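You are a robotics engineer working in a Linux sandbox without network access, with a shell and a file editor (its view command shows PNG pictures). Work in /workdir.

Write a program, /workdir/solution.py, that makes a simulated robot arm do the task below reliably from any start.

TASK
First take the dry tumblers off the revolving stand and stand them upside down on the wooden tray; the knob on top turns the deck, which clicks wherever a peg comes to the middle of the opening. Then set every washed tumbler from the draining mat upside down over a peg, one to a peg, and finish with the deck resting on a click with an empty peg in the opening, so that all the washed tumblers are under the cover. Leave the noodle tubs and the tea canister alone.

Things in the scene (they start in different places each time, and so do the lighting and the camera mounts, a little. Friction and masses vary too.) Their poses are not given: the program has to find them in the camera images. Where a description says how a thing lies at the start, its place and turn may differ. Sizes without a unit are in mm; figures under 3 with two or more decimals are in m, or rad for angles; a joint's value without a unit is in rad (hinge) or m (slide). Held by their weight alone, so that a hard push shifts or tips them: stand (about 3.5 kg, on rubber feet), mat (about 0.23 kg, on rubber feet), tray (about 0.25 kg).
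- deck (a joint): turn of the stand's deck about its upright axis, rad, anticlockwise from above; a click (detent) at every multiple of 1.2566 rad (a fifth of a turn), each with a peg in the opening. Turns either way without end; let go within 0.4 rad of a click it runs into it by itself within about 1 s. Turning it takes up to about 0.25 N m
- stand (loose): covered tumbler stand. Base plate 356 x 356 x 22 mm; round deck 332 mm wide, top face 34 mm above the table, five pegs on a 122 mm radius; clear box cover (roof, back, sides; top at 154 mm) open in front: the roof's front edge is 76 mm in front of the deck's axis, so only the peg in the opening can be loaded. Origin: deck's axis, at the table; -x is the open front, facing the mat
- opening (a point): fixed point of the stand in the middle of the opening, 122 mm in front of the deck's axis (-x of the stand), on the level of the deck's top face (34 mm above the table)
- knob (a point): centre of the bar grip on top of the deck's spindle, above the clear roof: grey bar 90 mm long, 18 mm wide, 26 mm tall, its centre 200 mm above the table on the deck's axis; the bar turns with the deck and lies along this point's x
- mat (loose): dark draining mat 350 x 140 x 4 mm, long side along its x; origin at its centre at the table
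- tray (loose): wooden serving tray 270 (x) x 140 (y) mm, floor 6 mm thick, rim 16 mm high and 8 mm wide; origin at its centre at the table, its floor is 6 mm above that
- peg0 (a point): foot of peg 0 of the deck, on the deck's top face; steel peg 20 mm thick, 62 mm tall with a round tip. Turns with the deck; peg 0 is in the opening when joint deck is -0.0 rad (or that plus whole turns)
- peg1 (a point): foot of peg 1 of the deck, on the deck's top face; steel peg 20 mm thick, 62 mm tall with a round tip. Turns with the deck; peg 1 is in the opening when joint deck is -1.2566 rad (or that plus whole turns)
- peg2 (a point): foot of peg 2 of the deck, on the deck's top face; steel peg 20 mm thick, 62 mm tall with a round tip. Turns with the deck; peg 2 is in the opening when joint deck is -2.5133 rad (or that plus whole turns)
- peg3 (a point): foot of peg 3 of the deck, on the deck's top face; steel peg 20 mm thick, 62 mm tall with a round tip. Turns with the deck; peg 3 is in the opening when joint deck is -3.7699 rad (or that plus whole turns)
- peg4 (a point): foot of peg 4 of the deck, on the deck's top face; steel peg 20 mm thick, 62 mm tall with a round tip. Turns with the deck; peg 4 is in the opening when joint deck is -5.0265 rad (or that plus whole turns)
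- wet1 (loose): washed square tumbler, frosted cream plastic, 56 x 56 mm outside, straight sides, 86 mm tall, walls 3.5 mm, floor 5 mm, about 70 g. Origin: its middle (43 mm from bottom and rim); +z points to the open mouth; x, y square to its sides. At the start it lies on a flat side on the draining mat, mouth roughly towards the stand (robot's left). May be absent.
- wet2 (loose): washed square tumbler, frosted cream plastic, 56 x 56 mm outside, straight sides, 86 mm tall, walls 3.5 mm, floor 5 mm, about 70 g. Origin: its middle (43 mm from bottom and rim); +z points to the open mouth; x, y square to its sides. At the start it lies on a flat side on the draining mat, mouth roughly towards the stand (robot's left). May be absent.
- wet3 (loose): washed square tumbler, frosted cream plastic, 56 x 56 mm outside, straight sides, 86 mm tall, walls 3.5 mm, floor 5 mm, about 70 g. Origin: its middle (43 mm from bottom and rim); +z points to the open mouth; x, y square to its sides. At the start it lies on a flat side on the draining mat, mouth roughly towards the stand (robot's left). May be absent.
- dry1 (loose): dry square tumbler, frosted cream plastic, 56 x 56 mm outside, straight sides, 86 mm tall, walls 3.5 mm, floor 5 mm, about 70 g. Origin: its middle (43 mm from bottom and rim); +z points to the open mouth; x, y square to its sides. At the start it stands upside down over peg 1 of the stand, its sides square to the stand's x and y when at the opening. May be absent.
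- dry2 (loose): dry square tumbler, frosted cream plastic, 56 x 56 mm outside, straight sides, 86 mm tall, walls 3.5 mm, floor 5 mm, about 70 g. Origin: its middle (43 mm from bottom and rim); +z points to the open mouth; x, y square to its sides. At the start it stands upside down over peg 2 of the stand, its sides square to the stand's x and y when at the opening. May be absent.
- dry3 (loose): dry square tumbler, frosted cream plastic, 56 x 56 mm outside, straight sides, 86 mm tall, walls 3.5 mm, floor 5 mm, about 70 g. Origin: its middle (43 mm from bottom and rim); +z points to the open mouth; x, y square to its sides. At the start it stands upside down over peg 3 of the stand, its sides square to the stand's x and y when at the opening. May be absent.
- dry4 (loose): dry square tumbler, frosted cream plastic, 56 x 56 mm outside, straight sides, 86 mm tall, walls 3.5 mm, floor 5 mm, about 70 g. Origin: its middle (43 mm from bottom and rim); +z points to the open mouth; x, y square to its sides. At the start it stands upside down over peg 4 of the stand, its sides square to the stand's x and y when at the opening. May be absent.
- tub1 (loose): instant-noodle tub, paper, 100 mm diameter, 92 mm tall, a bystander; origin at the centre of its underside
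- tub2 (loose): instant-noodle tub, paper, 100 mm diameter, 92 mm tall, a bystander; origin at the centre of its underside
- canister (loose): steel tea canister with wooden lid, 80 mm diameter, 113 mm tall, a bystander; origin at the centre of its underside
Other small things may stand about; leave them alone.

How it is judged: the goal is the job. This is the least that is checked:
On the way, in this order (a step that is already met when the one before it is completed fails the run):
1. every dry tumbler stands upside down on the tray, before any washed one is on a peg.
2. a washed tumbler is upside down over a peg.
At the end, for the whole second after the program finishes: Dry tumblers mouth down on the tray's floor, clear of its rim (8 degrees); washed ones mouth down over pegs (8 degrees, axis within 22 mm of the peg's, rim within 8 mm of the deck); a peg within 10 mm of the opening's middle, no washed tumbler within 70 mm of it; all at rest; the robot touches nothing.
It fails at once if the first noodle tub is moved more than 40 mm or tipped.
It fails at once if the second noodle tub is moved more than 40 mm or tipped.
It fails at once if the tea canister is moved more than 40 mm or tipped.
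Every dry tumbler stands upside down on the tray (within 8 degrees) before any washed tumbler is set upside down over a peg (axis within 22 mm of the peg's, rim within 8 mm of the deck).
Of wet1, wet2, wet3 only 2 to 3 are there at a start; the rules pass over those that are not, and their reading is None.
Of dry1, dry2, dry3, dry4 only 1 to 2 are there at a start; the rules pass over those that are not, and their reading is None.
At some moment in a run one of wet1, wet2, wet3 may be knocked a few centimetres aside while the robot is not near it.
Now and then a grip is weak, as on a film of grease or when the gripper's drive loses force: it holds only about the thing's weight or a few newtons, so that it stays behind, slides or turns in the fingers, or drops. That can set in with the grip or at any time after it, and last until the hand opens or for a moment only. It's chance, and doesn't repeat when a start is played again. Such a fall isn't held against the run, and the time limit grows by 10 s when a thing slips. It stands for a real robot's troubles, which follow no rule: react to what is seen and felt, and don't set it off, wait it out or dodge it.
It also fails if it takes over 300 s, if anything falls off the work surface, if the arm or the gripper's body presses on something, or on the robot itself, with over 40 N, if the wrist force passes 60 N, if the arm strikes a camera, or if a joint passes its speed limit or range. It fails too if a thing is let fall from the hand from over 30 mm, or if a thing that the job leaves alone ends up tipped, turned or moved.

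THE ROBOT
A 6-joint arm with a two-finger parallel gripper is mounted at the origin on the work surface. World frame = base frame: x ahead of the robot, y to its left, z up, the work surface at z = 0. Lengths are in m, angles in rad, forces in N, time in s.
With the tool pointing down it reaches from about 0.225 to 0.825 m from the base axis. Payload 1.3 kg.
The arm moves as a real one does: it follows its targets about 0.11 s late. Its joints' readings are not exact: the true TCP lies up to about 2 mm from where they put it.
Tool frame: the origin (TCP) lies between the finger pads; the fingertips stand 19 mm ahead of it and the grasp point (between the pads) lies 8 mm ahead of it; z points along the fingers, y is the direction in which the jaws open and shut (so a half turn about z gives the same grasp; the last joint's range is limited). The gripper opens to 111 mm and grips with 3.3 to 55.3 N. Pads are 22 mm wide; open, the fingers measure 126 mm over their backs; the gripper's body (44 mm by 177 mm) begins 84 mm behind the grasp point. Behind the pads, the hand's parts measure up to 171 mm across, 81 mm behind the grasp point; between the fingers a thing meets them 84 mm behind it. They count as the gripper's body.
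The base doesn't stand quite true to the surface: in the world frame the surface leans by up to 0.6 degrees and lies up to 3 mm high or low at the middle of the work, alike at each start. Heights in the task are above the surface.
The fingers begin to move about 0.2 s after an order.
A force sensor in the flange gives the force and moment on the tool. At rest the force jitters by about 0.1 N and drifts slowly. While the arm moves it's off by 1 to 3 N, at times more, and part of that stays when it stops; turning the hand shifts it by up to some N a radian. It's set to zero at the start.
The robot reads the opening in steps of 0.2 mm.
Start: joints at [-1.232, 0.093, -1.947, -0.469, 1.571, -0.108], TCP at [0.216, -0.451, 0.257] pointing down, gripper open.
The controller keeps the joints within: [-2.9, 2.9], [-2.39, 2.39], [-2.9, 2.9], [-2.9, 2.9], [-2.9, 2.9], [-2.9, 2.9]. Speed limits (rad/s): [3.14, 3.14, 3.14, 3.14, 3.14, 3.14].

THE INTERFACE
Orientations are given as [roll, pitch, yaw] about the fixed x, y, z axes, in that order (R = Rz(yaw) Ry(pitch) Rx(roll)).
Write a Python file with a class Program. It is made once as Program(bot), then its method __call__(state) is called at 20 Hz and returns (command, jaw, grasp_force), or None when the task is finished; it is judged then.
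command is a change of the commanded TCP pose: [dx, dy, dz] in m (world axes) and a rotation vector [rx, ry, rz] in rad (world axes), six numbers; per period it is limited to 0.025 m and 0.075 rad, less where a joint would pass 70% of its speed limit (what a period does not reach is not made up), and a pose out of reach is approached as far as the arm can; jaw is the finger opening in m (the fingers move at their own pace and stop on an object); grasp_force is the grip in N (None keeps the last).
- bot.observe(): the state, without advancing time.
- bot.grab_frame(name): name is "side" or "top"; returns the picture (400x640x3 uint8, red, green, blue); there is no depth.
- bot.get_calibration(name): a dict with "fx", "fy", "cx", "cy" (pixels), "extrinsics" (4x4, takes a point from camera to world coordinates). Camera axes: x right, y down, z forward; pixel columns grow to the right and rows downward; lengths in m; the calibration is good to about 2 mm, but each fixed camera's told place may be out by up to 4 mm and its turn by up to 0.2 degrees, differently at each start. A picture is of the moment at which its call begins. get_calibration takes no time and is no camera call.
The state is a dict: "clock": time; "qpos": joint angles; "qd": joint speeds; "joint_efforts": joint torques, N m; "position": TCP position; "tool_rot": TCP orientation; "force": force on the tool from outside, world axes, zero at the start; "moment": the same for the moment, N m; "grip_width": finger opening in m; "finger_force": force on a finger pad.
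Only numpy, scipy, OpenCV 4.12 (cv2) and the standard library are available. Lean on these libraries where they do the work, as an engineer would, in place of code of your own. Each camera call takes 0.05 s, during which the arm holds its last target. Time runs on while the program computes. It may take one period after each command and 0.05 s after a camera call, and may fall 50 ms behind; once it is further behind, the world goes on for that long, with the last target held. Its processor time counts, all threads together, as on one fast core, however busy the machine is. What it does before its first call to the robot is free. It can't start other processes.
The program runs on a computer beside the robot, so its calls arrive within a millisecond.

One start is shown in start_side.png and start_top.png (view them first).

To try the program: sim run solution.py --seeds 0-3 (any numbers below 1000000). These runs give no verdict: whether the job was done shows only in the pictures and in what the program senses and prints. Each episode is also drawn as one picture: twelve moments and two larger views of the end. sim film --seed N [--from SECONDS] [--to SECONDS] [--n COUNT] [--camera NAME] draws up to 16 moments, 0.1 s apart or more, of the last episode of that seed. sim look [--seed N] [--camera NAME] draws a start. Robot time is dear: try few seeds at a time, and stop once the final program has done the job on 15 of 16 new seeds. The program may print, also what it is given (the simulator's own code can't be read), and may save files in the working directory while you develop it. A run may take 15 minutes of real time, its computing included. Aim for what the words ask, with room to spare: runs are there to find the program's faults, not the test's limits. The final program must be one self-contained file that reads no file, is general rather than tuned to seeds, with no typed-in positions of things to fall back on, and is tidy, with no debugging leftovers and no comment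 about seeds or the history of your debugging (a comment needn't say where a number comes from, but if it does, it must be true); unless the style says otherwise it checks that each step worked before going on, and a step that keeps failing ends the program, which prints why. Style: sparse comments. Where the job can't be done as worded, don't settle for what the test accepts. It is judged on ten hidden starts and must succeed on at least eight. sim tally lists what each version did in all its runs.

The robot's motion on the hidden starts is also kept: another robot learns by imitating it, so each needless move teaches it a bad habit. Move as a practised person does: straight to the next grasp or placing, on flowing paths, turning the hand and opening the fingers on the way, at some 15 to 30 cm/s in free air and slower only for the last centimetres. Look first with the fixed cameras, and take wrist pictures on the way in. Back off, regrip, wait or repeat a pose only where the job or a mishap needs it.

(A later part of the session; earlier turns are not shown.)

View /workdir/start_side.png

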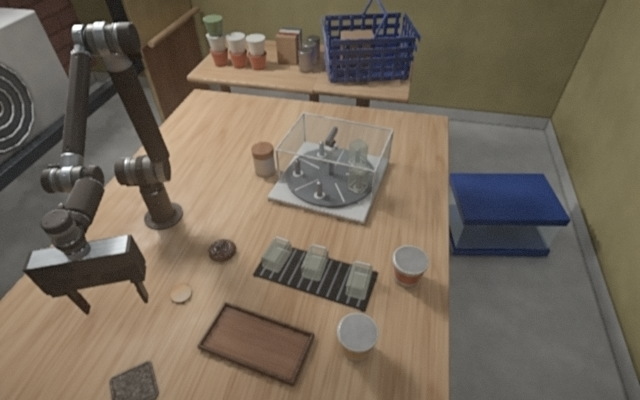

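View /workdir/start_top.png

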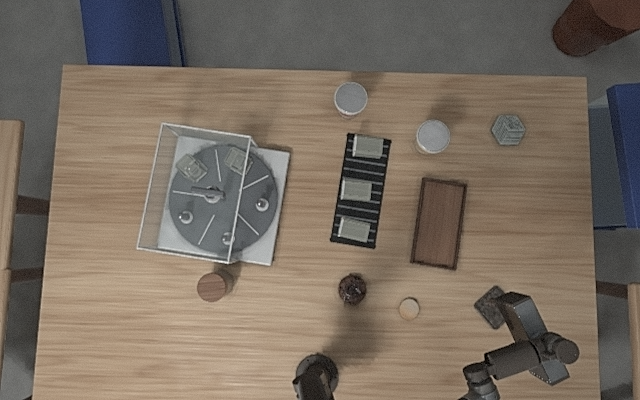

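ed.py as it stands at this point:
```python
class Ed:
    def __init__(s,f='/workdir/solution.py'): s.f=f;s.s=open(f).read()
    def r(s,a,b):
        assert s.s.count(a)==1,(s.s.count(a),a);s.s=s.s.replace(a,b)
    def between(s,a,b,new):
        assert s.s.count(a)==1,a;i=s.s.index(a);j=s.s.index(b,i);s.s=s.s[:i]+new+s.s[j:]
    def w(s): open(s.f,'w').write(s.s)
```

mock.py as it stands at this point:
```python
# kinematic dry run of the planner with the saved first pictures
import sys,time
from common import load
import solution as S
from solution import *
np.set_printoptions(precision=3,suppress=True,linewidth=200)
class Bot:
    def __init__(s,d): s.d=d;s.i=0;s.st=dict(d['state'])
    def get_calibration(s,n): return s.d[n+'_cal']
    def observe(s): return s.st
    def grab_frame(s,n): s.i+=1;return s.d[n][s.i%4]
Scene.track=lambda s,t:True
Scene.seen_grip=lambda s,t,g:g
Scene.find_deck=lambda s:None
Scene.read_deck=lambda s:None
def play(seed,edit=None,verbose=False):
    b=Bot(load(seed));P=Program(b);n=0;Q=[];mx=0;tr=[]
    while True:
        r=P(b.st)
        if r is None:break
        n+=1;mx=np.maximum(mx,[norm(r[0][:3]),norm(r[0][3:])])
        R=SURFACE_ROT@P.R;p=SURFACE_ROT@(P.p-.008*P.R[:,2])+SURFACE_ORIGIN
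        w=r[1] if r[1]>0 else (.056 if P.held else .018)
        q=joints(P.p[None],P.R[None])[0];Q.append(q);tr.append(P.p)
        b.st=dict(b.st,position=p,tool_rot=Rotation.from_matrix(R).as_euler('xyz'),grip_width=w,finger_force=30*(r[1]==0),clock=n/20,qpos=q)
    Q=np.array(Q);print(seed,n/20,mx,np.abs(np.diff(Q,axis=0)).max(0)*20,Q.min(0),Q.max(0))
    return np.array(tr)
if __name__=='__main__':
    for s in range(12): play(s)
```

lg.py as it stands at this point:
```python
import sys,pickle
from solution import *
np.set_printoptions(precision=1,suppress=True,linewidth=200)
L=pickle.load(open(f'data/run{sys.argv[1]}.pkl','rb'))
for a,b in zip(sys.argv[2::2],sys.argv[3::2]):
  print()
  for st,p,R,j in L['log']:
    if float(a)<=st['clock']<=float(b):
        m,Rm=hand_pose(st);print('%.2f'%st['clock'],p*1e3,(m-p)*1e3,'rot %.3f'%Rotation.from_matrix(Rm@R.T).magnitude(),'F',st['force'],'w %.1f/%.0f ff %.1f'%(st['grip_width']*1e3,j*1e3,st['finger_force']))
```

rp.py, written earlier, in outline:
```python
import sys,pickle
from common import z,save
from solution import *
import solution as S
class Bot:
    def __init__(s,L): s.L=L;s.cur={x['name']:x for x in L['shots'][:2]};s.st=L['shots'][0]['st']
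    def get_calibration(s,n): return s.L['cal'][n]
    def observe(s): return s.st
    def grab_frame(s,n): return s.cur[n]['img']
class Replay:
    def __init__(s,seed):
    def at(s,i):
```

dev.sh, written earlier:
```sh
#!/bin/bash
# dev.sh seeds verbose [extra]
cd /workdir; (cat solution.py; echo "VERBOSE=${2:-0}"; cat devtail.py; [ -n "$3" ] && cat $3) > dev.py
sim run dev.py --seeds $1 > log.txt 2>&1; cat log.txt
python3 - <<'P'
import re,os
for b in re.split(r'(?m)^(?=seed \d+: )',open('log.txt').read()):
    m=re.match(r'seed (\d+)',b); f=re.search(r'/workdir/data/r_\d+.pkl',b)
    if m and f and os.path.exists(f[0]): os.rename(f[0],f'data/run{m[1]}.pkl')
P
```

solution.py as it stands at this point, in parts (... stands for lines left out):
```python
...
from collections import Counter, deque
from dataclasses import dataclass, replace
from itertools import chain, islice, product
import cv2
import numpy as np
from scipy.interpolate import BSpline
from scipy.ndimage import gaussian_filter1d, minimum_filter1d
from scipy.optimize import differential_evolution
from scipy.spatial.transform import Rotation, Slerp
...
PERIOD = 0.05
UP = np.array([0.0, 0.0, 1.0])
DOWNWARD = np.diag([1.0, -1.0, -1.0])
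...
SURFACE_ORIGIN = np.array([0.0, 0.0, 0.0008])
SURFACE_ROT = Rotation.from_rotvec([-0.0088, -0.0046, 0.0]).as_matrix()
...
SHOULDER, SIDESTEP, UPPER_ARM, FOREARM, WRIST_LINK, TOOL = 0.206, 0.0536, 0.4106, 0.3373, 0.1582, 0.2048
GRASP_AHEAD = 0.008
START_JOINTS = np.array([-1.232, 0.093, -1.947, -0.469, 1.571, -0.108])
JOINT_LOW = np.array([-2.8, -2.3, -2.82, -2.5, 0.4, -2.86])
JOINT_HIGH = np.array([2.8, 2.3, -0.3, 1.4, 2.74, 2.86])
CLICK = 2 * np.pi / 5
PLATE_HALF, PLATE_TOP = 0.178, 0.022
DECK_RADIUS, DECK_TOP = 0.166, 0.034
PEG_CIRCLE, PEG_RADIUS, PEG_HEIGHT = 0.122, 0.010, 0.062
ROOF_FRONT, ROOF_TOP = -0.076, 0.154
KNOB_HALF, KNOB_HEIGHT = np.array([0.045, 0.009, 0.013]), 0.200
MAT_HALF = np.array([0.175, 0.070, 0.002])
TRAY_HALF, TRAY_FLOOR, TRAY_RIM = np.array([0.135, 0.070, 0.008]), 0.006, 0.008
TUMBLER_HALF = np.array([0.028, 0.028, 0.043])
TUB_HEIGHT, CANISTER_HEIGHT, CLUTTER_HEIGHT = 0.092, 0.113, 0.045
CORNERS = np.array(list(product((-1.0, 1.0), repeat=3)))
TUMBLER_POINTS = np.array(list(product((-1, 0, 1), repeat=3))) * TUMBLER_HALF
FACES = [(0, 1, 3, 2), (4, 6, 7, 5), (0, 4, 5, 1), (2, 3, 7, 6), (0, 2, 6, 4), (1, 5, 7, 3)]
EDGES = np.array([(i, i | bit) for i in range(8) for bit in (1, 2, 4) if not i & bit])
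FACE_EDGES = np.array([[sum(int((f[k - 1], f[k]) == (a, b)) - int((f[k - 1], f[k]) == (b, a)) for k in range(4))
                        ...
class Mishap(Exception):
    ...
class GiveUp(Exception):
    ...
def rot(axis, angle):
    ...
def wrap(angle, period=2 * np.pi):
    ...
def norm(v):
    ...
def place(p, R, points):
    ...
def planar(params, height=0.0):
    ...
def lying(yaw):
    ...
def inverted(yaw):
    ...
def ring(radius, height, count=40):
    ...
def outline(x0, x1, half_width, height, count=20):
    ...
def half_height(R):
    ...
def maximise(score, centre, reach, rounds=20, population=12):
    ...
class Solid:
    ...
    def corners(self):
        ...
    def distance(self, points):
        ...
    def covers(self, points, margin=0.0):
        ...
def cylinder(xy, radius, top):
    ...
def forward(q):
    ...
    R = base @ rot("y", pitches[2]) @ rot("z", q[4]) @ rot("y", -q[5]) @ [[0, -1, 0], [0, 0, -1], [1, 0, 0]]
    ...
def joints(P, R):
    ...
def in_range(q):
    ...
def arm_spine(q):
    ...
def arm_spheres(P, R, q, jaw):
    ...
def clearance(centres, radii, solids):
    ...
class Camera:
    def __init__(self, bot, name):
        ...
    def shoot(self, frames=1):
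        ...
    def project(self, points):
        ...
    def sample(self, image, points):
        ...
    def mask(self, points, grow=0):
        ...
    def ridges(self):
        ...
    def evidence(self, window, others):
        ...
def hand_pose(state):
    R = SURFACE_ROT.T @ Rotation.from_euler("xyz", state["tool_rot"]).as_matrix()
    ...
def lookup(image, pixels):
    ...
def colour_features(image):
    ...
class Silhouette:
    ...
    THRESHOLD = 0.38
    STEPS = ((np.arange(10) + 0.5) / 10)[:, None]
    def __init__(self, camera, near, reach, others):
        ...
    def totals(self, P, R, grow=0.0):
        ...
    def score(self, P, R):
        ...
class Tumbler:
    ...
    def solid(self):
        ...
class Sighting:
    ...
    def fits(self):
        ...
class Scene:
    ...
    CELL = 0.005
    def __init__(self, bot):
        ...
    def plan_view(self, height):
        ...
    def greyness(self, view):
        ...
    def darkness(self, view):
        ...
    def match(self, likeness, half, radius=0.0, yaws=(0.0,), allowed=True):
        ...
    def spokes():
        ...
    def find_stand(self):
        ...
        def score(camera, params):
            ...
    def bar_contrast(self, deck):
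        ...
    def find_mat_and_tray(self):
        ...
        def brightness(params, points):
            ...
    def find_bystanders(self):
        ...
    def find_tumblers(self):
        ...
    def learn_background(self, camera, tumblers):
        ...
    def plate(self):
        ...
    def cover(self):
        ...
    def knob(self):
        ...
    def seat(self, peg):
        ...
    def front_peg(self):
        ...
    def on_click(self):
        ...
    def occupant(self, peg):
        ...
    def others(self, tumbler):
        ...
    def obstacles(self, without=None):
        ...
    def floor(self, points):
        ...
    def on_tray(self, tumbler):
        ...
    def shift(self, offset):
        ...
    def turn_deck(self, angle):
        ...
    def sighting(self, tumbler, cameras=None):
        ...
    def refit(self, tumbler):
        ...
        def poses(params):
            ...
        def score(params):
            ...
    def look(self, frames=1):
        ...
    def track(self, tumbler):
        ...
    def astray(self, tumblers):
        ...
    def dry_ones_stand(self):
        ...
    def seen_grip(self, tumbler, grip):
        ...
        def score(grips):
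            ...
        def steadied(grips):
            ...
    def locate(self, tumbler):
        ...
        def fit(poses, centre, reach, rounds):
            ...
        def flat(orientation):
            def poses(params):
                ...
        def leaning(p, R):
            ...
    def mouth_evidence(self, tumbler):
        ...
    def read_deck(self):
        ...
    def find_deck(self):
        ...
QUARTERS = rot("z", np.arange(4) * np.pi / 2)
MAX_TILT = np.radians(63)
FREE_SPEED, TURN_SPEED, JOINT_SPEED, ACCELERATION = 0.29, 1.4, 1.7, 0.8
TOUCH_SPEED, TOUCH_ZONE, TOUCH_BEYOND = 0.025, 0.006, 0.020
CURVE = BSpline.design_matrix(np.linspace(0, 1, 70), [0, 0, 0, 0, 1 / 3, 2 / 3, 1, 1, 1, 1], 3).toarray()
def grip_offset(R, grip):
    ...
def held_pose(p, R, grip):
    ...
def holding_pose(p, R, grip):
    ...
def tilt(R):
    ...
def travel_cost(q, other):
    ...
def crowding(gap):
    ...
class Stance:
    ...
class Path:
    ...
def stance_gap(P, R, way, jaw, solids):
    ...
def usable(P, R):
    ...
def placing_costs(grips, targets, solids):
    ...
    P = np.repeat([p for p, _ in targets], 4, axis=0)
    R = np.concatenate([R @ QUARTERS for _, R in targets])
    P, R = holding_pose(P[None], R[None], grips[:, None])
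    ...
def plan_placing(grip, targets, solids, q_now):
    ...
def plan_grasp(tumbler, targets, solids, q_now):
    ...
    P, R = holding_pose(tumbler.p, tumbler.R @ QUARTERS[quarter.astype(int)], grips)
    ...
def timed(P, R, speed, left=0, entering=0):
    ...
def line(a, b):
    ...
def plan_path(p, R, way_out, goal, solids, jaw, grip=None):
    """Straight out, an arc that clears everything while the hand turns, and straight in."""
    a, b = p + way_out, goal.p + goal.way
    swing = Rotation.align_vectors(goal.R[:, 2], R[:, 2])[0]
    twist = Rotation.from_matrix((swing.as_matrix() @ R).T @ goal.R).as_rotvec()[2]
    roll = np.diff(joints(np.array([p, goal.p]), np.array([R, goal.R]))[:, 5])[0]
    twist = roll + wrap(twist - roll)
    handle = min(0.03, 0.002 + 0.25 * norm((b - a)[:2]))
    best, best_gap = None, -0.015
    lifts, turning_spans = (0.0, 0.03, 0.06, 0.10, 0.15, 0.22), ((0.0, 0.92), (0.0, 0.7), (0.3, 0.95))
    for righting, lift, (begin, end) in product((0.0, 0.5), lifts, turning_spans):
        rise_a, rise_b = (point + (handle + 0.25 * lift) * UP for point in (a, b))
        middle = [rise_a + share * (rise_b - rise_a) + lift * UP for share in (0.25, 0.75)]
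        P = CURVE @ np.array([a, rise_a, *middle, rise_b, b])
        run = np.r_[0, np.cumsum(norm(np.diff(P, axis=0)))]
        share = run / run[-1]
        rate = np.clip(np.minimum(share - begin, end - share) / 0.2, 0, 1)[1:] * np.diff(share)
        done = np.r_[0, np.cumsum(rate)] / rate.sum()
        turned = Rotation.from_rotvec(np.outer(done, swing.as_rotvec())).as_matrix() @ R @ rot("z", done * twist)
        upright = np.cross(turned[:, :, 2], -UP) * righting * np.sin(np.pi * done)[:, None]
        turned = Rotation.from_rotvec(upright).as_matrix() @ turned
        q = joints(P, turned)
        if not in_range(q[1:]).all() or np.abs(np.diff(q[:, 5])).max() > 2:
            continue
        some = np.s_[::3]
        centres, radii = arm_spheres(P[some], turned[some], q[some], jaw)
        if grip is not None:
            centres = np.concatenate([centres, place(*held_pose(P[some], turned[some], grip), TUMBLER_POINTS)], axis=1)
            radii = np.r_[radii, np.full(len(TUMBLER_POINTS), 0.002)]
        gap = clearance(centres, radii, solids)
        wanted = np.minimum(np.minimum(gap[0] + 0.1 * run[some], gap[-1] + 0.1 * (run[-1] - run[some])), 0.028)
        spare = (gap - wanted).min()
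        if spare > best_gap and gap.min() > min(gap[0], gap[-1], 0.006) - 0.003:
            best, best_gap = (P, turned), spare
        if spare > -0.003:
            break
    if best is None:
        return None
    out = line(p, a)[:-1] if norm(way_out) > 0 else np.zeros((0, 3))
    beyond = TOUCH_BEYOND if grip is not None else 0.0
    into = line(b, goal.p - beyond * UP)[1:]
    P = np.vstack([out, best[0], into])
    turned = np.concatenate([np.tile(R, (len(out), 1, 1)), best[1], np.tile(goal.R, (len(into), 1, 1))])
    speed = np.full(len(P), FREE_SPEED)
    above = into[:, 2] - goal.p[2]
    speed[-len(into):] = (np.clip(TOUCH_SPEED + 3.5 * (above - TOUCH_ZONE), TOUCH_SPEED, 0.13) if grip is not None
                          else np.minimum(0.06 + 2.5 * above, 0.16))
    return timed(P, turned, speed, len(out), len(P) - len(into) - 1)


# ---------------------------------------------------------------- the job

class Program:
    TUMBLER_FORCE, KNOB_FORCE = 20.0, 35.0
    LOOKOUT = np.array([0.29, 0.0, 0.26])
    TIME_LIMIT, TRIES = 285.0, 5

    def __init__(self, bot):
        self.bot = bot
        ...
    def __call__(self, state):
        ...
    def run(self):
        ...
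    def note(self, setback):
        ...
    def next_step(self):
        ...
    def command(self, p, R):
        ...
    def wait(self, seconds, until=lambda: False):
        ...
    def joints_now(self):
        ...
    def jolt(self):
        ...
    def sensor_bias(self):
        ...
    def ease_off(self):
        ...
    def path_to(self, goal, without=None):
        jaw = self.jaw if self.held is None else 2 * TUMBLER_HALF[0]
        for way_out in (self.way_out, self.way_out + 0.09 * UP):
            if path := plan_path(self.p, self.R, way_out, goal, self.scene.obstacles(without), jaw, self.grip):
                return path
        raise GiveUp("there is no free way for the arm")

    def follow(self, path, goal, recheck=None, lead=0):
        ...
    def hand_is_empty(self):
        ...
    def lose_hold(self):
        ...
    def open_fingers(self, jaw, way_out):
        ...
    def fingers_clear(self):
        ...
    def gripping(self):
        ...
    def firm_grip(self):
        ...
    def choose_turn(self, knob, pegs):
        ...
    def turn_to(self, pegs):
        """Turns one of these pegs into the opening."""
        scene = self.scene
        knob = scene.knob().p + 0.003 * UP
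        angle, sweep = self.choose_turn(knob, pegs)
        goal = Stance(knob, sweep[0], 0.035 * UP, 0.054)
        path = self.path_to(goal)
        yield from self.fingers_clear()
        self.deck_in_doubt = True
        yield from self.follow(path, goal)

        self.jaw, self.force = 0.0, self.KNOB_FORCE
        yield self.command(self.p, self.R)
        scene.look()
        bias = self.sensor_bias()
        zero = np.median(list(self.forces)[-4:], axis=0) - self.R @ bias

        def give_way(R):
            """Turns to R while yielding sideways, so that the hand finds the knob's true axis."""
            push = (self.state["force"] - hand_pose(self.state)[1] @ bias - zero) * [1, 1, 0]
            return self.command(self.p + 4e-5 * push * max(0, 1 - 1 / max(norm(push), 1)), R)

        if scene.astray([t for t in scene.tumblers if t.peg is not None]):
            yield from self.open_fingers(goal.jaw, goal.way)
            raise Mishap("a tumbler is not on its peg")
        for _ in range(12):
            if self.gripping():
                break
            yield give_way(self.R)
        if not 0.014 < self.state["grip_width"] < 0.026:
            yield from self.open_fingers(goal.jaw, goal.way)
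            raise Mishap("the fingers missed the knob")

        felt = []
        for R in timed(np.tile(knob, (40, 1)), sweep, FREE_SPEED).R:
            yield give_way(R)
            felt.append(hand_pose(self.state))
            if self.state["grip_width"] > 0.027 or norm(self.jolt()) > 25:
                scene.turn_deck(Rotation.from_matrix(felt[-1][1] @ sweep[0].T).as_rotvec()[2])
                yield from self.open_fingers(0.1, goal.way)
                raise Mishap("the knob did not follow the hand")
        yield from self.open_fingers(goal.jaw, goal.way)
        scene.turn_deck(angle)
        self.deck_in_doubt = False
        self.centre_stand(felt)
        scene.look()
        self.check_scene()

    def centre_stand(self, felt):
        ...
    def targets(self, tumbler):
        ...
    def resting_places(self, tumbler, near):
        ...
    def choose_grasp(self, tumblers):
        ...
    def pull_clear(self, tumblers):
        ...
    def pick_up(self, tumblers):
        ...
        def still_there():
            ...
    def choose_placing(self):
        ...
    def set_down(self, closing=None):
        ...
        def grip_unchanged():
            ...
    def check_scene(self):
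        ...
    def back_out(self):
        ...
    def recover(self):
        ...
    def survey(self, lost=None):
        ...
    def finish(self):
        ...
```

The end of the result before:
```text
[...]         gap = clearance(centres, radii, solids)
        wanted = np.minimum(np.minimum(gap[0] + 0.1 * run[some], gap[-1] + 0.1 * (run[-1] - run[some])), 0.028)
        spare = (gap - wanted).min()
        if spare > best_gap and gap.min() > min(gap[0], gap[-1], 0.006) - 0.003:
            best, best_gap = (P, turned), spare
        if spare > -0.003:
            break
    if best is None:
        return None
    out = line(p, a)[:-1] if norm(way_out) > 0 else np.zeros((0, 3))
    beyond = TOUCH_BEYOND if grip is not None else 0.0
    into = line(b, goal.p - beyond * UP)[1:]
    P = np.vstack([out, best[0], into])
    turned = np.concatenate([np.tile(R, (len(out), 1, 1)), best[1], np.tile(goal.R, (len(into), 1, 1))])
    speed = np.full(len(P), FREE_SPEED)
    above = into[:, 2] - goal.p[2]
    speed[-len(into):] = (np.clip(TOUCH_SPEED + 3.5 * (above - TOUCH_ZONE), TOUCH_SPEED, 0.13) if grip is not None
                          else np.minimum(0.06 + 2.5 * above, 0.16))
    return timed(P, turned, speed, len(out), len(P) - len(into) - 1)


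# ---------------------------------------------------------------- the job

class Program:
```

```bash
cd /workdir; python3 - <<'E'
from ed import Ed
e=Ed()
e.r("jaw = self.jaw if self.held is None else 2 * TUMBLER_HALF[0]","jaw = 2 * TUMBLER_HALF[0] if self.held else max(self.jaw, goal.jaw)")
e.w()
E
python3 mock.py | grep -c Done
cat > ends.py <<'E'
import re,cv2,numpy as np
fs=re.findall(r'seed (\d+) drawn, picture: (\S+)',open('log.txt').read());ims=[]
for s,f in fs:
    im=cv2.imread(f)[675:];im=np.hstack([im[60:340,60:540],im[90:450,760:1120][:0+360][40:320]]) if 0 else np.hstack([im[50:410,60:540],im[80:440,740:1140]]);im=np.ascontiguousarray(im);cv2.putText(im,s,(5,25),0,.9,(0,255,255),2);ims.append(im)
if len(ims)%2: ims.append(ims[0]*0)
cv2.imwrite('z1.png',np.vstack([np.hstack(ims[i:i+2]) for i in range(0,len(ims),2)]))
E
sim run solution.py --seeds 100-107 > log.txt; grep -v drawn log.txt; python3 ends.py
```

View /workdir/z1.png

```text
12
seed 100: ran (52.92 s, 0.87 s of it while the program computed)
  peaks (forces smoothed over 0.04 s; joint_speed as a share of its limit): {'wrist_N': 16.07, 'joint_speed': 0.53}
  printed:
    Done: dry tumblers on the tray, washed ones under the cover.
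seed 101: ran (39.97 s, 0.57 s of it while the program computed)
  peaks (forces smoothed over 0.04 s; joint_speed as a share of its limit): {'wrist_N': 15.33, 'joint_speed': 0.51}
  printed:
    Done: dry tumblers on the tray, washed ones under the cover.
seed 102: ran (57.78 s, 1.82 s of it while the program computed)
  peaks (forces smoothed over 0.04 s; joint_speed as a share of its limit): {'wrist_N': 15.87, 'joint_speed': 0.51}
  printed:
    42.9 s: a tumbler was too close to something for the fingers
    Done: dry tumblers on the tray, washed ones under the cover.
seed 103: ran (53.94 s, 0.94 s of it while the program computed)
  peaks (forces smoothed over 0.04 s; joint_speed as a share of its limit): {'wrist_N': 16.81, 'joint_speed': 0.54}
  printed:
    28.7 s: a tumbler has moved since the hand set out
    Done: dry tumblers on the tray, washed ones under the cover.
seed 104: ran (51.48 s, 0.68 s of it while the program computed)
  peaks (forces smoothed over 0.04 s; joint_speed as a share of its limit): {'wrist_N': 11.72, 'joint_speed': 0.5}
  printed:
    Done: dry tumblers on the tray, washed ones under the cover.
seed 105: ran (72.66 s, 1.21 s of it while the program computed)
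  peaks (forces smoothed over 0.04 s; joint_speed as a share of its limit): {'wrist_N': 26.43, 'joint_speed': 0.53}
  printed:
    4.8 s: the knob did not follow the hand
    8.4 s: the knob did not follow the hand
    Done: dry tumblers on the tray, washed ones under the cover.
seed 106: ran (53.0 s, 0.65 s of it while the program computed)
  peaks (forces smoothed over 0.04 s; joint_speed as a share of its limit): {'wrist_N': 18.6, 'joint_speed': 0.51}
  printed:
    Done: dry tumblers on the tray, washed ones under the cover.
seed 107: ran (52.82 s, 0.67 s of it while the program computed)
  peaks (forces smoothed over 0.04 s; joint_speed as a share of its limit): {'wrist_N': 16.95, 'joint_speed': 0.54}
  printed:
    Done: dry tumblers on the tray, washed ones under the cover.
8 run
```

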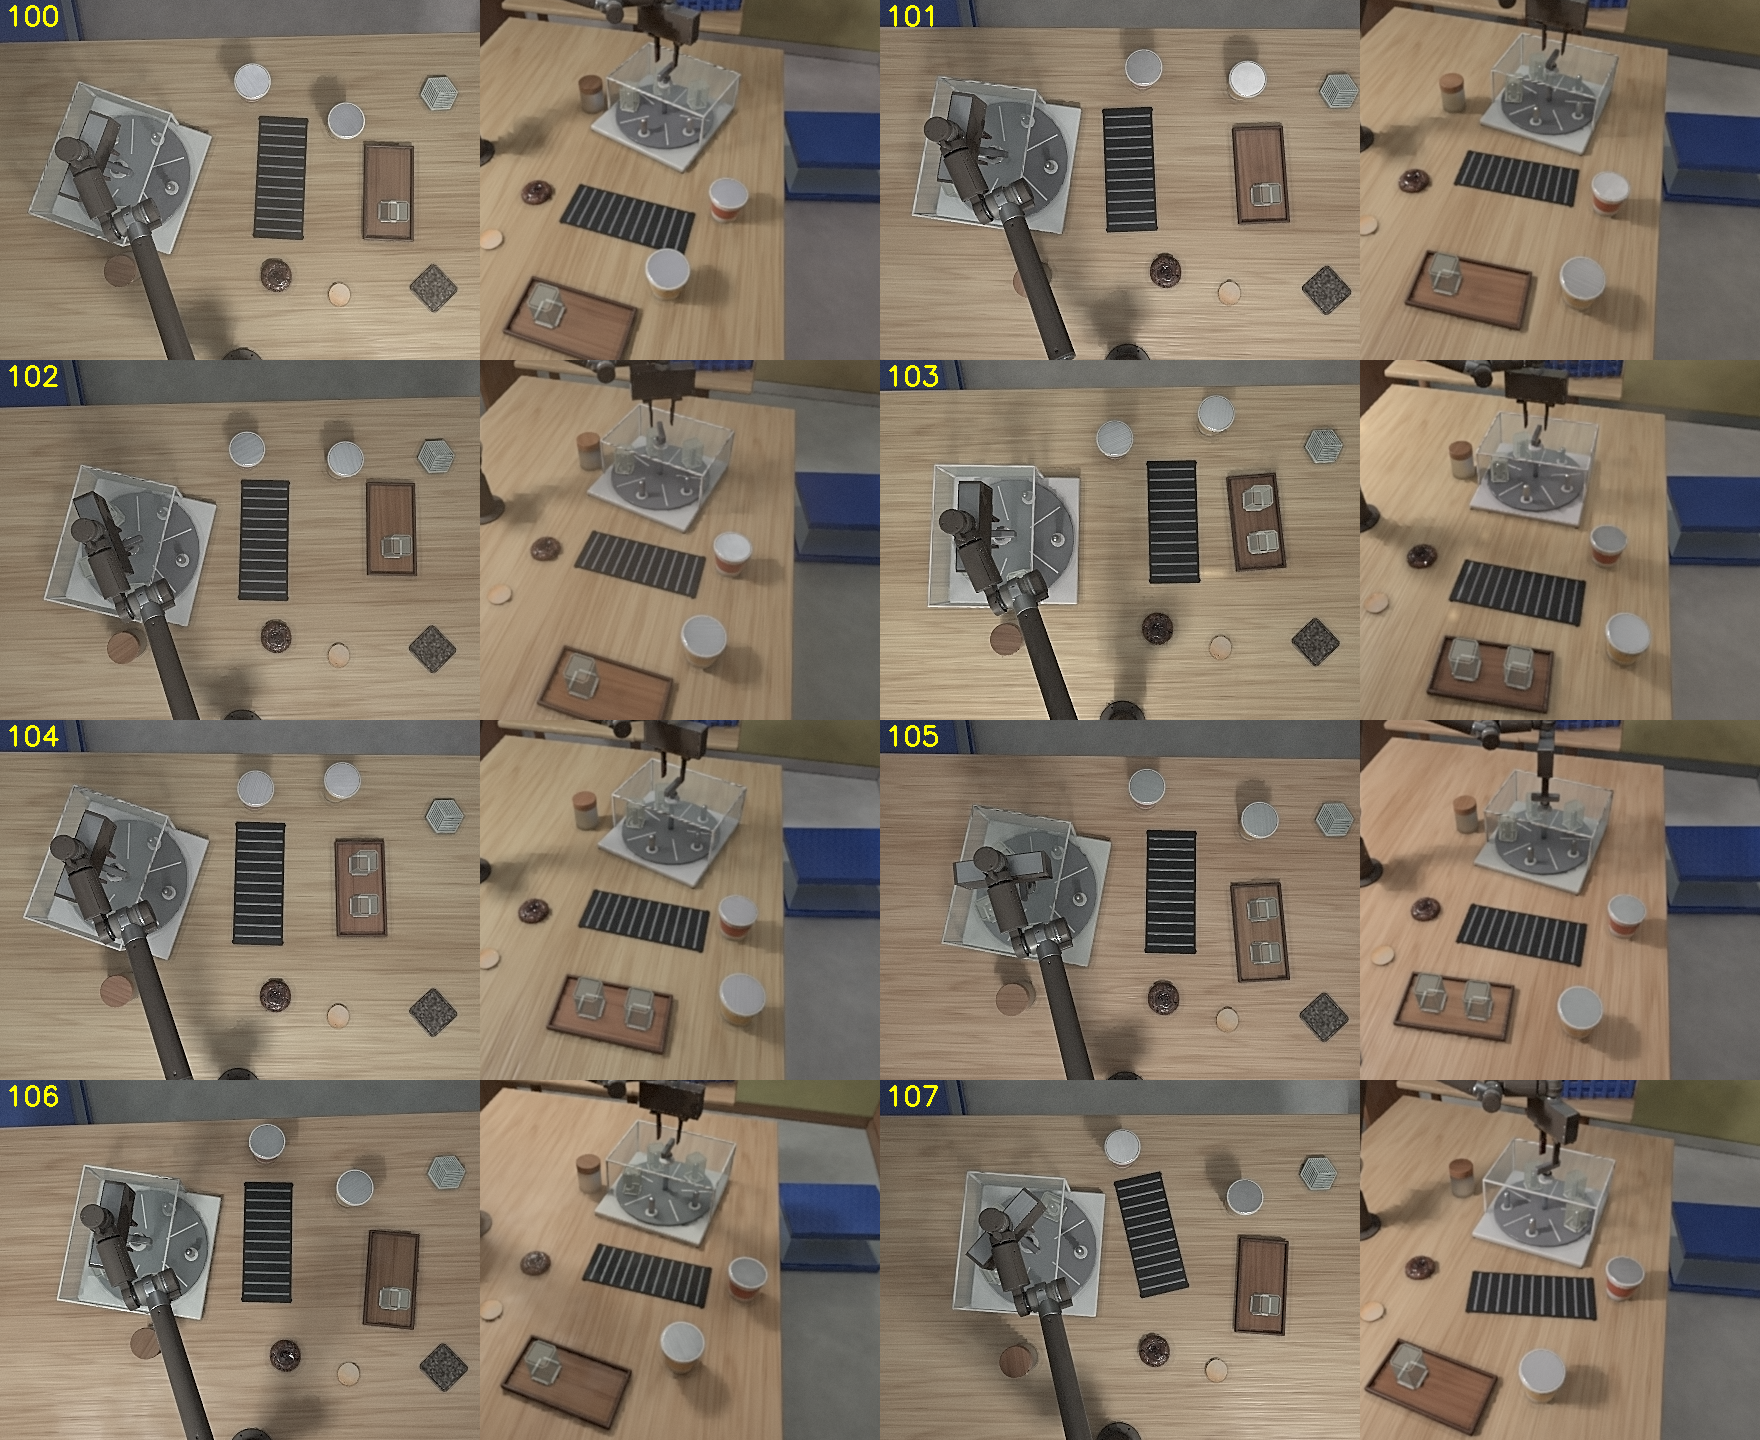

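```bash
cd /workdir; sim film --seed 102 --from 20 --to 50 --n 8 --camera top; cat > short.py <<'E'
def SABOTAGE(s,r): return None if s.state['clock']>TEND else r
TEND=14
E
./dev.sh 105 0 short.py; python3 lg.py 105 4.2 5.0 8.0 8.6 11.4 13.4| cut -c1-130; python3 - <<'E'
from rp import *
import solution as S
m=S.maximise
def f(*a,**k):
    r=m(*a,**k);print(r);return r
S.maximise=f
Replay(105)
E
```

```text
picture: /workdir/pics/part_5_102.png
seed 105: ran (15.31 s, 0.71 s of it while the program computed)
  peaks (forces smoothed over 0.04 s; joint_speed as a share of its limit): {'wrist_N': 26.43, 'joint_speed': 0.49}
  printed:
    4.8 s: the knob did not follow the hand
    8.4 s: the knob did not follow the hand
      13.1 shift [-3.669 -3.273  0.   ]
    /workdir/data/r_20817.pkl
seed 105 drawn, picture: /workdir/pics/film_42_105.png
1 run

4.22 [550.5 256.1 203. ] [ 1.8 -1.7  5.6] rot 0.006 F [-4.  -6.7 -0.4] w 53.9/0 ff 0.0
4.27 [550.5 256.1 203. ] [ 1.5 -1.7  2.8] rot 0.004 F [-3.5 -5.9 -0.1] w 53.9/0 ff 0.0
4.42 [550.5 256.1 203. ] [ 1.6 -2.   0.9] rot 0.005 F [-3.5 -6.4  0.3] w 53.9/0 ff 0.0
4.47 [550.5 256.1 203. ] [ 1.6 -1.9  0.8] rot 0.006 F [-3.8 -6.5  0.2] w 50.5/0 ff 0.0
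4.52 [550.5 256.1 203. ] [ 1.3 -1.4  0.7] rot 0.005 F [-3.4 -6.6  0.2] w 44.2/0 ff 0.0
4.57 [550.5 256.1 203. ] [ 0.9 -1.   0.5] rot 0.003 F [-3.4 -6.2 -0.1] w 36.8/0 ff 0.0
4.62 [550.5 256.1 203. ] [ 0.7 -0.6  0.4] rot 0.003 F [-3.2 -6.1 -0.1] w 29.1/0 ff 0.0
4.67 [550.1 255.9 203. ] [-1.2  0.6 -0. ] rot 0.008 F [-16.8 -10.6   9. ] w 21.2/0 ff 6.1
4.72 [549.3 255.6 203. ] [-1.8  1.3 -0.2] rot 0.013 F [-24.8 -16.2  16. ] w 17.8/0 ff 34.9
4.77 [549.3 255.6 203. ] [-1.9  1.4 -0.2] rot 0.014 F [-22.8 -17.   16.9] w 17.8/100 ff 35.0
4.82 [549.3 255.6 203. ] [-1.9  1.3 -0.2] rot 0.015 F [-22.4 -14.2  16.5] w 17.8/100 ff 35.0
4.87 [549.3 255.6 203. ] [-1.9  1.3 -0.1] rot 0.009 F [-20.6 -13.6  15.3] w 17.8/100 ff 35.0
4.92 [549.3 255.6 203. ] [-1.8  1.3 -0.2] rot 0.007 F [-19.5 -14.1  15.1] w 17.8/100 ff 35.0
4.97 [549.3 255.6 203. ] [-1.8  1.3 -0.1] rot 0.006 F [-20.  -13.5  15.3] w 17.8/100 ff 35.0

8.03 [550.5 256.1 203. ] [0.5 0.3 0.8] rot 0.002 F [-3.7 -6.3  0.2] w 50.5/0 ff 0.0
8.07 [550.5 256.1 203. ] [0.5 0.3 0.6] rot 0.001 F [-3.9 -6.3  0.3] w 44.2/0 ff 0.0
8.12 [550.5 256.1 203. ] [0.4 0.3 0.5] rot 0.001 F [-4.  -6.3  0.2] w 36.8/0 ff 0.0
8.18 [550.5 256.1 203. ] [0.4 0.2 0.4] rot 0.001 F [-3.8 -6.3  0.3] w 29.1/0 ff 0.0
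8.22 [550.1 255.9 203. ] [-1.1  1.1  0. ] rot 0.007 F [-15.7 -10.9   8.4] w 21.2/0 ff 5.7
8.28 [549.3 255.5 203. ] [-1.8  1.8 -0.1] rot 0.015 F [-23.7 -15.4  15.1] w 17.8/0 ff 35.0
8.32 [549.3 255.5 203. ] [-1.9  1.9 -0.1] rot 0.022 F [-21.7 -16.   15.3] w 17.8/100 ff 35.0
8.38 [549.3 255.5 203. ] [-1.9  1.9 -0.2] rot 0.024 F [-20.9 -14.5  15.9] w 17.8/100 ff 35.0
8.43 [549.3 255.5 203. ] [-1.9  1.9 -0.1] rot 0.014 F [-20.9 -13.8  16.1] w 17.8/100 ff 35.0
8.47 [549.3 255.5 203. ] [-1.8  1.9 -0.1] rot 0.006 F [-19.7 -13.4  15.4] w 17.8/100 ff 35.0
8.53 [549.3 255.5 203. ] [-1.9  1.9 -0.2] rot 0.008 F [-20.  -13.5  15.6] w 17.8/100 ff 35.0
8.57 [549.3 255.5 203. ] [-0.5  3.5 -1.6] rot 0.008 F [-0.  -4.5  0.6] w 21.2/100 ff 0.0

11.53 [550.5 256.1 203. ] [0.4 0.6 0.9] rot 0.002 F [-3.7 -6.4  0.5] w 53.9/0 ff 0.0
11.57 [550.5 256.1 203. ] [0.4 0.6 0.8] rot 0.002 F [-3.7 -6.1  0.6] w 50.5/0 ff 0.0
11.62 [550.5 256.1 203. ] [0.3 0.6 0.6] rot 0.002 F [-3.7 -6.2  0.5] w 44.2/0 ff 0.0
11.68 [550.5 256.1 203. ] [0.2 0.6 0.5] rot 0.001 F [-3.8 -6.3  0.5] w 36.8/0 ff 0.0
11.72 [550.5 256.1 203. ] [0.2 0.5 0.4] rot 0.001 F [-3.7 -6.3  0.6] w 29.1/0 ff 0.0
11.78 [550.1 255.9 203. ] [-1.1  1.3  0. ] rot 0.007 F [-14.8 -10.1   8.7] w 21.2/0 ff 5.5
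11.82 [549.4 255.6 203. ] [-1.8  2.  -0.1] rot 0.015 F [-23.5 -14.3  14.8] w 17.8/0 ff 34.9
11.88 [548.7 255.3 203. ] [-1.3  2.4 -0.1] rot 0.034 F [-20.6 -15.3  14.1] w 17.8/0 ff 35.0
11.93 [548.1 254.9 203. ] [-0.7  2.7 -0.1] rot 0.064 F [-20.4 -14.1  15.4] w 17.8/0 ff 35.0
11.97 [547.6 254.7 203. ] [-0.1  2.9 -0.1] rot 0.097 F [-17.3 -11.8  14. ] w 17.8/0 ff 35.0
12.03 [547.3 254.5 203. ] [ 0.3  3.  -0. ] rot 0.138 F [-13.4 -10.6  12.1] w 17.8/0 ff 35.0
12.07 [547.  254.4 203. ] [ 0.6  3.1 -0. ] rot 0.177 F [-11.5  -9.3  11.1] w 17.8/0 ff 35.0
12.12 [546.8 254.3 203. ] [ 1.   3.1 -0. ] rot 0.199 F [-9.4 -9.  10.1] w 17.8/0 ff 35.0
12.18 [546.7 254.2 203. ] [ 1.4  3.1 -0. ] rot 0.214 F [-7.8 -7.3  9.4] w 17.8/0 ff 35.1
12.22 [546.6 254.2 203. ] [ 1.7  3.  -0. ] rot 0.221 F [-6.8 -7.5  9.5] w 17.8/0 ff 35.1
12.28 [546.6 254.1 203. ] [ 2.   2.9 -0. ] rot 0.224 F [-5.9 -6.7  8.9] w 17.8/0 ff 35.1
12.32 [546.6 254.1 203. ] [ 2.3  2.8 -0. ] rot 0.225 F [-3.8 -5.8  7.7] w 17.8/0 ff 35.1
12.38 [546.6 254.1 203. ] [ 2.6  2.6 -0. ] rot 0.224 F [-2.3 -4.8  6.3] w 17.8/0 ff 35.1
12.43 [546.7 254.1 203. ] [2.8 2.4 0. ] rot 0.223 F [-1.4 -4.2  5.3] w 17.8/0 ff 35.1
12.47 [546.9 254.1 203. ] [2.9 2.1 0. ] rot 0.222 F [-0.3 -3.7  4.4] w 17.8/0 ff 35.1
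12.53 [547.1 254.1 203. ] [3.  1.9 0.1] rot 0.220 F [ 1.4 -4.2  4.1] w 17.8/0 ff 35.1
12.57 [547.3 254.1 203. ] [3.  1.6 0.1] rot 0.218 F [ 1.6 -3.8  3.4] w 17.8/0 ff 35.0
12.62 [547.5 254.1 203. ] [3.  1.4 0.1] rot 0.217 F [ 1.9 -3.7  2.3] w 17.8/0 ff 35.1
12.68 [547.8 254.1 203. ] [2.9 1.  0.1] rot 0.215 F [ 3.4 -3.   1.7] w 17.8/0 ff 35.1
12.72 [548.1 254.1 203. ] [2.8 0.7 0.1] rot 0.210 F [ 3.2 -2.1  1.9] w 17.8/0 ff 35.1
12.78 [548.4 254.1 203. ] [2.7 0.4 0.1] rot 0.193 F [ 3.8 -2.3  2.2] w 17.8/0 ff 35.1
12.82 [548.7 254.1 203. ] [2.5 0.  0.1] rot 0.161 F [ 3.8 -2.9  1.9] w 17.8/0 ff 35.1
12.88 [549.  254.1 203. ] [ 2.3 -0.3  0. ] rot 0.128 F [ 3.7 -2.2  2. ] w 17.8/0 ff 35.1
12.93 [549.3 254.1 203. ] [ 2.1 -0.5  0.1] rot 0.093 F [ 4.3 -2.9  2.7] w 17.8/0 ff 35.1
12.97 [549.5 254.  203. ] [ 1.9 -0.7  0.1] rot 0.065 F [ 2.7 -2.4  2.3] w 17.8/0 ff 35.1
13.03 [549.5 254.  203. ] [ 2.  -0.8  0.1] rot 0.039 F [ 3.1 -2.4  1.6] w 17.8/54 ff 35.0
13.07 [549.5 254.  203. ] [ 2.  -0.9  0. ] rot 0.022 F [ 2.8 -2.5  1.9] w 17.8/54 ff 35.0
13.36 [549.5 254.  203. ] [-2.8  4.2 -2.1] rot 0.010 F [-5.3 -1.3 -0.8] w 32.5/54 ff 0.0
(array([0.553, 0.258, 1.398]), np.float64(0.11815299838781357))
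(array([0.545, 0.252, 1.404]), np.float64(0.058027736842632294))
(array([ 0.561, -0.116, -0.015]), np.float64(0.10062652826309204))
(array([ 0.449, -0.358,  0.062]), np.float64(-0.501741886138916))
(array([ 0.004, -0.003, -0.04 ]), np.float64(497.9494924665306))
(array([0.002, 0.   , 0.033]), np.float64(492.9662907449643))
(array([-0.001, -0.002, -0.082]), np.float64(469.8031519263183))
```

```bash
cd /workdir; python3 - <<'E'
from ed import Ed
e=Ed()
e.r("TUMBLER_FORCE, KNOB_FORCE = 20.0, 35.0","TUMBLER_FORCE, CENTRING_FORCE, KNOB_FORCE = 20.0, 12.0, 35.0")
e.r("self.jaw, self.force = 0.0, self.KNOB_FORCE","self.jaw, self.force = 0.0, self.CENTRING_FORCE")
e.between("        def give_way(R):","        if scene.astray([t for t in scene.tumblers if t.peg is not None])",'''        def push():
            return (self.state["force"] - hand_pose(self.state)[1] @ bias - zero) * [1, 1, 0]

        def give_way(R):
            """Turns to R while yielding sideways, so that the hand finds the knob's true axis."""
            load = push()
            return self.command(self.p + 4.5e-5 * load * (1 - 1 / max(norm(load), 1)), R)

''')
e.r('''        for _ in range(12):
            if self.gripping():
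''','''        for _ in range(40):
            if self.state["finger_force"] > 1 and self.state["grip_width"] < 0.020 and norm(push()) < 7:
''')
e.r("        felt = []\n","        self.force, felt = self.KNOB_FORCE, []\n")
e.r("or norm(self.jolt()) > 25:","or norm(push()) > 30:")
e.w()
E
cat > short.py <<'E'
def SABOTAGE(s,r): return None if s.state['clock']>8 else r
E
./dev.sh 105 0 short.py; python3 lg.py 105 4.5 6.6 | cut -c1-130
cat >> short.py <<'E'
_fs=Scene.find_stand
def _off(s):
    _fs(s); s.stand=s.stand+[.005,.004,0]
    for c in s.cameras: c.p=c.p+[.005,.004,0]
Scene.find_stand=_off
E
./dev.sh 105 0 short.py
```

View /workdir/pics/part_5_102.png

```text
seed 105: ran (9.31 s, 0.61 s of it while the program computed)
  peaks (forces smoothed over 0.04 s; joint_speed as a share of its limit): {'wrist_N': 22.62, 'joint_speed': 0.53}
  printed:
      6.3 shift [-3.75  -3.285  0.   ]
    /workdir/data/r_22141.pkl
seed 105 drawn, picture: /workdir/pics/film_43_105.png
1 run

4.53 [550.5 256.1 203. ] [ 1.3 -1.4  0.7] rot 0.005 F [-3.1 -6.5  0.3] w 44.2/0 ff 0.0
4.58 [550.5 256.1 203. ] [ 0.9 -1.   0.5] rot 0.003 F [-3.2 -6.  -0.2] w 36.8/0 ff 0.0
4.62 [550.5 256.1 203. ] [ 0.7 -0.6  0.4] rot 0.003 F [-3.2 -6.1  0.1] w 29.1/0 ff 0.0
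4.67 [550.  255.9 203. ] [-1.1  0.6 -0. ] rot 0.008 F [-17.1 -11.1   9. ] w 21.2/0 ff 6.1
4.72 [549.2 255.5 203. ] [-1.7  1.5 -0.2] rot 0.009 F [-23.3 -14.9  15. ] w 18.0/0 ff 12.1
4.78 [548.7 255.2 203. ] [-1.2  2.5 -0.4] rot 0.015 F [-16.  -14.4  11.2] w 18.0/0 ff 12.0
4.83 [548.1 255.  203. ] [-0.7  2.7 -0.4] rot 0.010 F [-16.6 -11.6  12.4] w 18.0/0 ff 12.0
4.88 [547.6 254.8 203. ] [-0.2  2.8 -0.4] rot 0.005 F [-16.4 -11.1  13.2] w 18.0/0 ff 12.0
4.92 [547.3 254.6 203. ] [ 0.2  3.  -0.5] rot 0.008 F [-13.3 -10.6  12. ] w 18.0/0 ff 12.0
4.97 [547.  254.4 203. ] [ 0.4  3.2 -0.4] rot 0.007 F [-11.5 -10.4  11. ] w 18.0/0 ff 12.0
5.03 [546.7 254.4 203. ] [ 0.7  3.2 -0.4] rot 0.004 F [-10.9  -8.8  11. ] w 18.0/0 ff 12.0
5.08 [546.5 254.3 203. ] [ 0.8  3.3 -0.4] rot 0.014 F [-8.9 -8.8  9.7] w 18.0/0 ff 12.0
5.12 [546.4 254.2 203. ] [ 1.   3.4 -0.4] rot 0.027 F [-8.  -7.8  9.6] w 17.8/0 ff 35.1
5.17 [546.3 254.2 203. ] [ 1.1  3.4 -0.4] rot 0.055 F [-7.3 -7.5  9.6] w 17.8/0 ff 35.1
5.22 [546.2 254.1 203. ] [ 1.1  3.4 -0.4] rot 0.096 F [-6.6 -7.4  9.2] w 17.8/0 ff 35.1
5.28 [546.2 254.1 203. ] [ 1.2  3.5 -0.4] rot 0.138 F [-6.  -7.8  8.8] w 17.8/0 ff 35.1
5.33 [546.2 254.1 203. ] [ 1.4  3.4 -0.4] rot 0.170 F [-4.9 -7.   7.8] w 17.8/0 ff 35.1
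5.38 [546.2 254.1 203. ] [ 1.6  3.3 -0.4] rot 0.196 F [-4.5 -6.5  7.4] w 17.8/0 ff 35.1
5.42 [546.2 254.1 203. ] [ 1.8  3.2 -0.4] rot 0.211 F [-3.1 -6.   5.9] w 17.8/0 ff 35.1
5.47 [546.3 254.1 203. ] [ 2.   3.1 -0.4] rot 0.217 F [-1.4 -5.1  5.1] w 17.8/0 ff 35.1
5.53 [546.4 254.2 203. ] [ 2.2  3.  -0.4] rot 0.218 F [-0.8 -4.7  5.6] w 17.8/0 ff 35.1
5.58 [546.6 254.2 203. ] [ 2.3  2.7 -0.4] rot 0.219 F [ 1.1 -3.9  2.9] w 17.8/0 ff 35.1
5.62 [546.9 254.3 203. ] [ 2.3  2.4 -0.3] rot 0.220 F [ 2.6 -2.4  1.8] w 17.8/0 ff 35.1
5.67 [547.3 254.4 203. ] [ 2.2  2.1 -0.3] rot 0.219 F [ 3.8 -1.4  1.1] w 17.8/0 ff 35.1
5.72 [547.6 254.6 203. ] [ 2.2  1.7 -0.3] rot 0.216 F [ 3.7 -0.1 -0.1] w 17.8/0 ff 35.0
5.78 [548.  254.8 203. ] [ 2.   1.2 -0.3] rot 0.214 F [ 4.8 -0.3 -0. ] w 17.8/0 ff 35.0
5.83 [548.5 255.  203. ] [ 1.8  0.8 -0.3] rot 0.212 F [ 6.2 -0.  -1.2] w 17.8/0 ff 35.0
5.88 [549.1 255.1 203. ] [ 1.4  0.3 -0.3] rot 0.210 F [ 8.5  0.2 -1.8] w 17.8/0 ff 35.0
5.92 [549.6 255.3 203. ] [ 1.1 -0.1 -0.3] rot 0.208 F [ 7.8  0.1 -2.4] w 17.8/0 ff 35.0
5.97 [550.1 255.4 203. ] [ 0.8 -0.5 -0.3] rot 0.205 F [ 7.2 -0.6 -2.6] w 17.8/0 ff 35.0
6.03 [550.5 255.4 203. ] [ 0.6 -0.9 -0.3] rot 0.188 F [ 4.3 -2.  -0.7] w 17.8/0 ff 35.0
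6.08 [550.8 255.4 203. ] [ 0.5 -1.3 -0.3] rot 0.156 F [ 2.7 -2.6  0.5] w 17.8/0 ff 35.1
6.12 [551.  255.3 203. ] [ 0.4 -1.5 -0.3] rot 0.121 F [ 1.3 -4.2  1.3] w 17.8/0 ff 35.1
6.17 [551.2 255.3 203. ] [ 0.3 -1.6 -0.3] rot 0.087 F [ 0.2 -4.5  2.2] w 17.8/0 ff 35.1
6.22 [551.4 255.1 203. ] [ 0.2 -1.8 -0.4] rot 0.060 F [-0.5 -5.1  2.1] w 17.8/0 ff 35.1
6.28 [551.4 255.1 203. ] [ 0.3 -1.9 -0.4] rot 0.033 F [-1.1 -5.8  2.7] w 17.8/54 ff 35.1
6.33 [551.4 255.1 203. ] [ 0.3 -2.  -0.4] rot 0.018 F [-1.6 -5.8  2.9] w 17.8/54 ff 35.1
seed 105: ran (9.32 s, 0.57 s of it while the program computed)
  peaks (forces smoothed over 0.04 s; joint_speed as a share of its limit): {'wrist_N': 29.04, 'joint_speed': 0.53}
  printed:
      6.3 shift [-8.317 -6.533  0.   ]
    /workdir/data/r_23147.pkl
seed 105 drawn, picture: /workdir/pics/film_44_105.png
1 run
```

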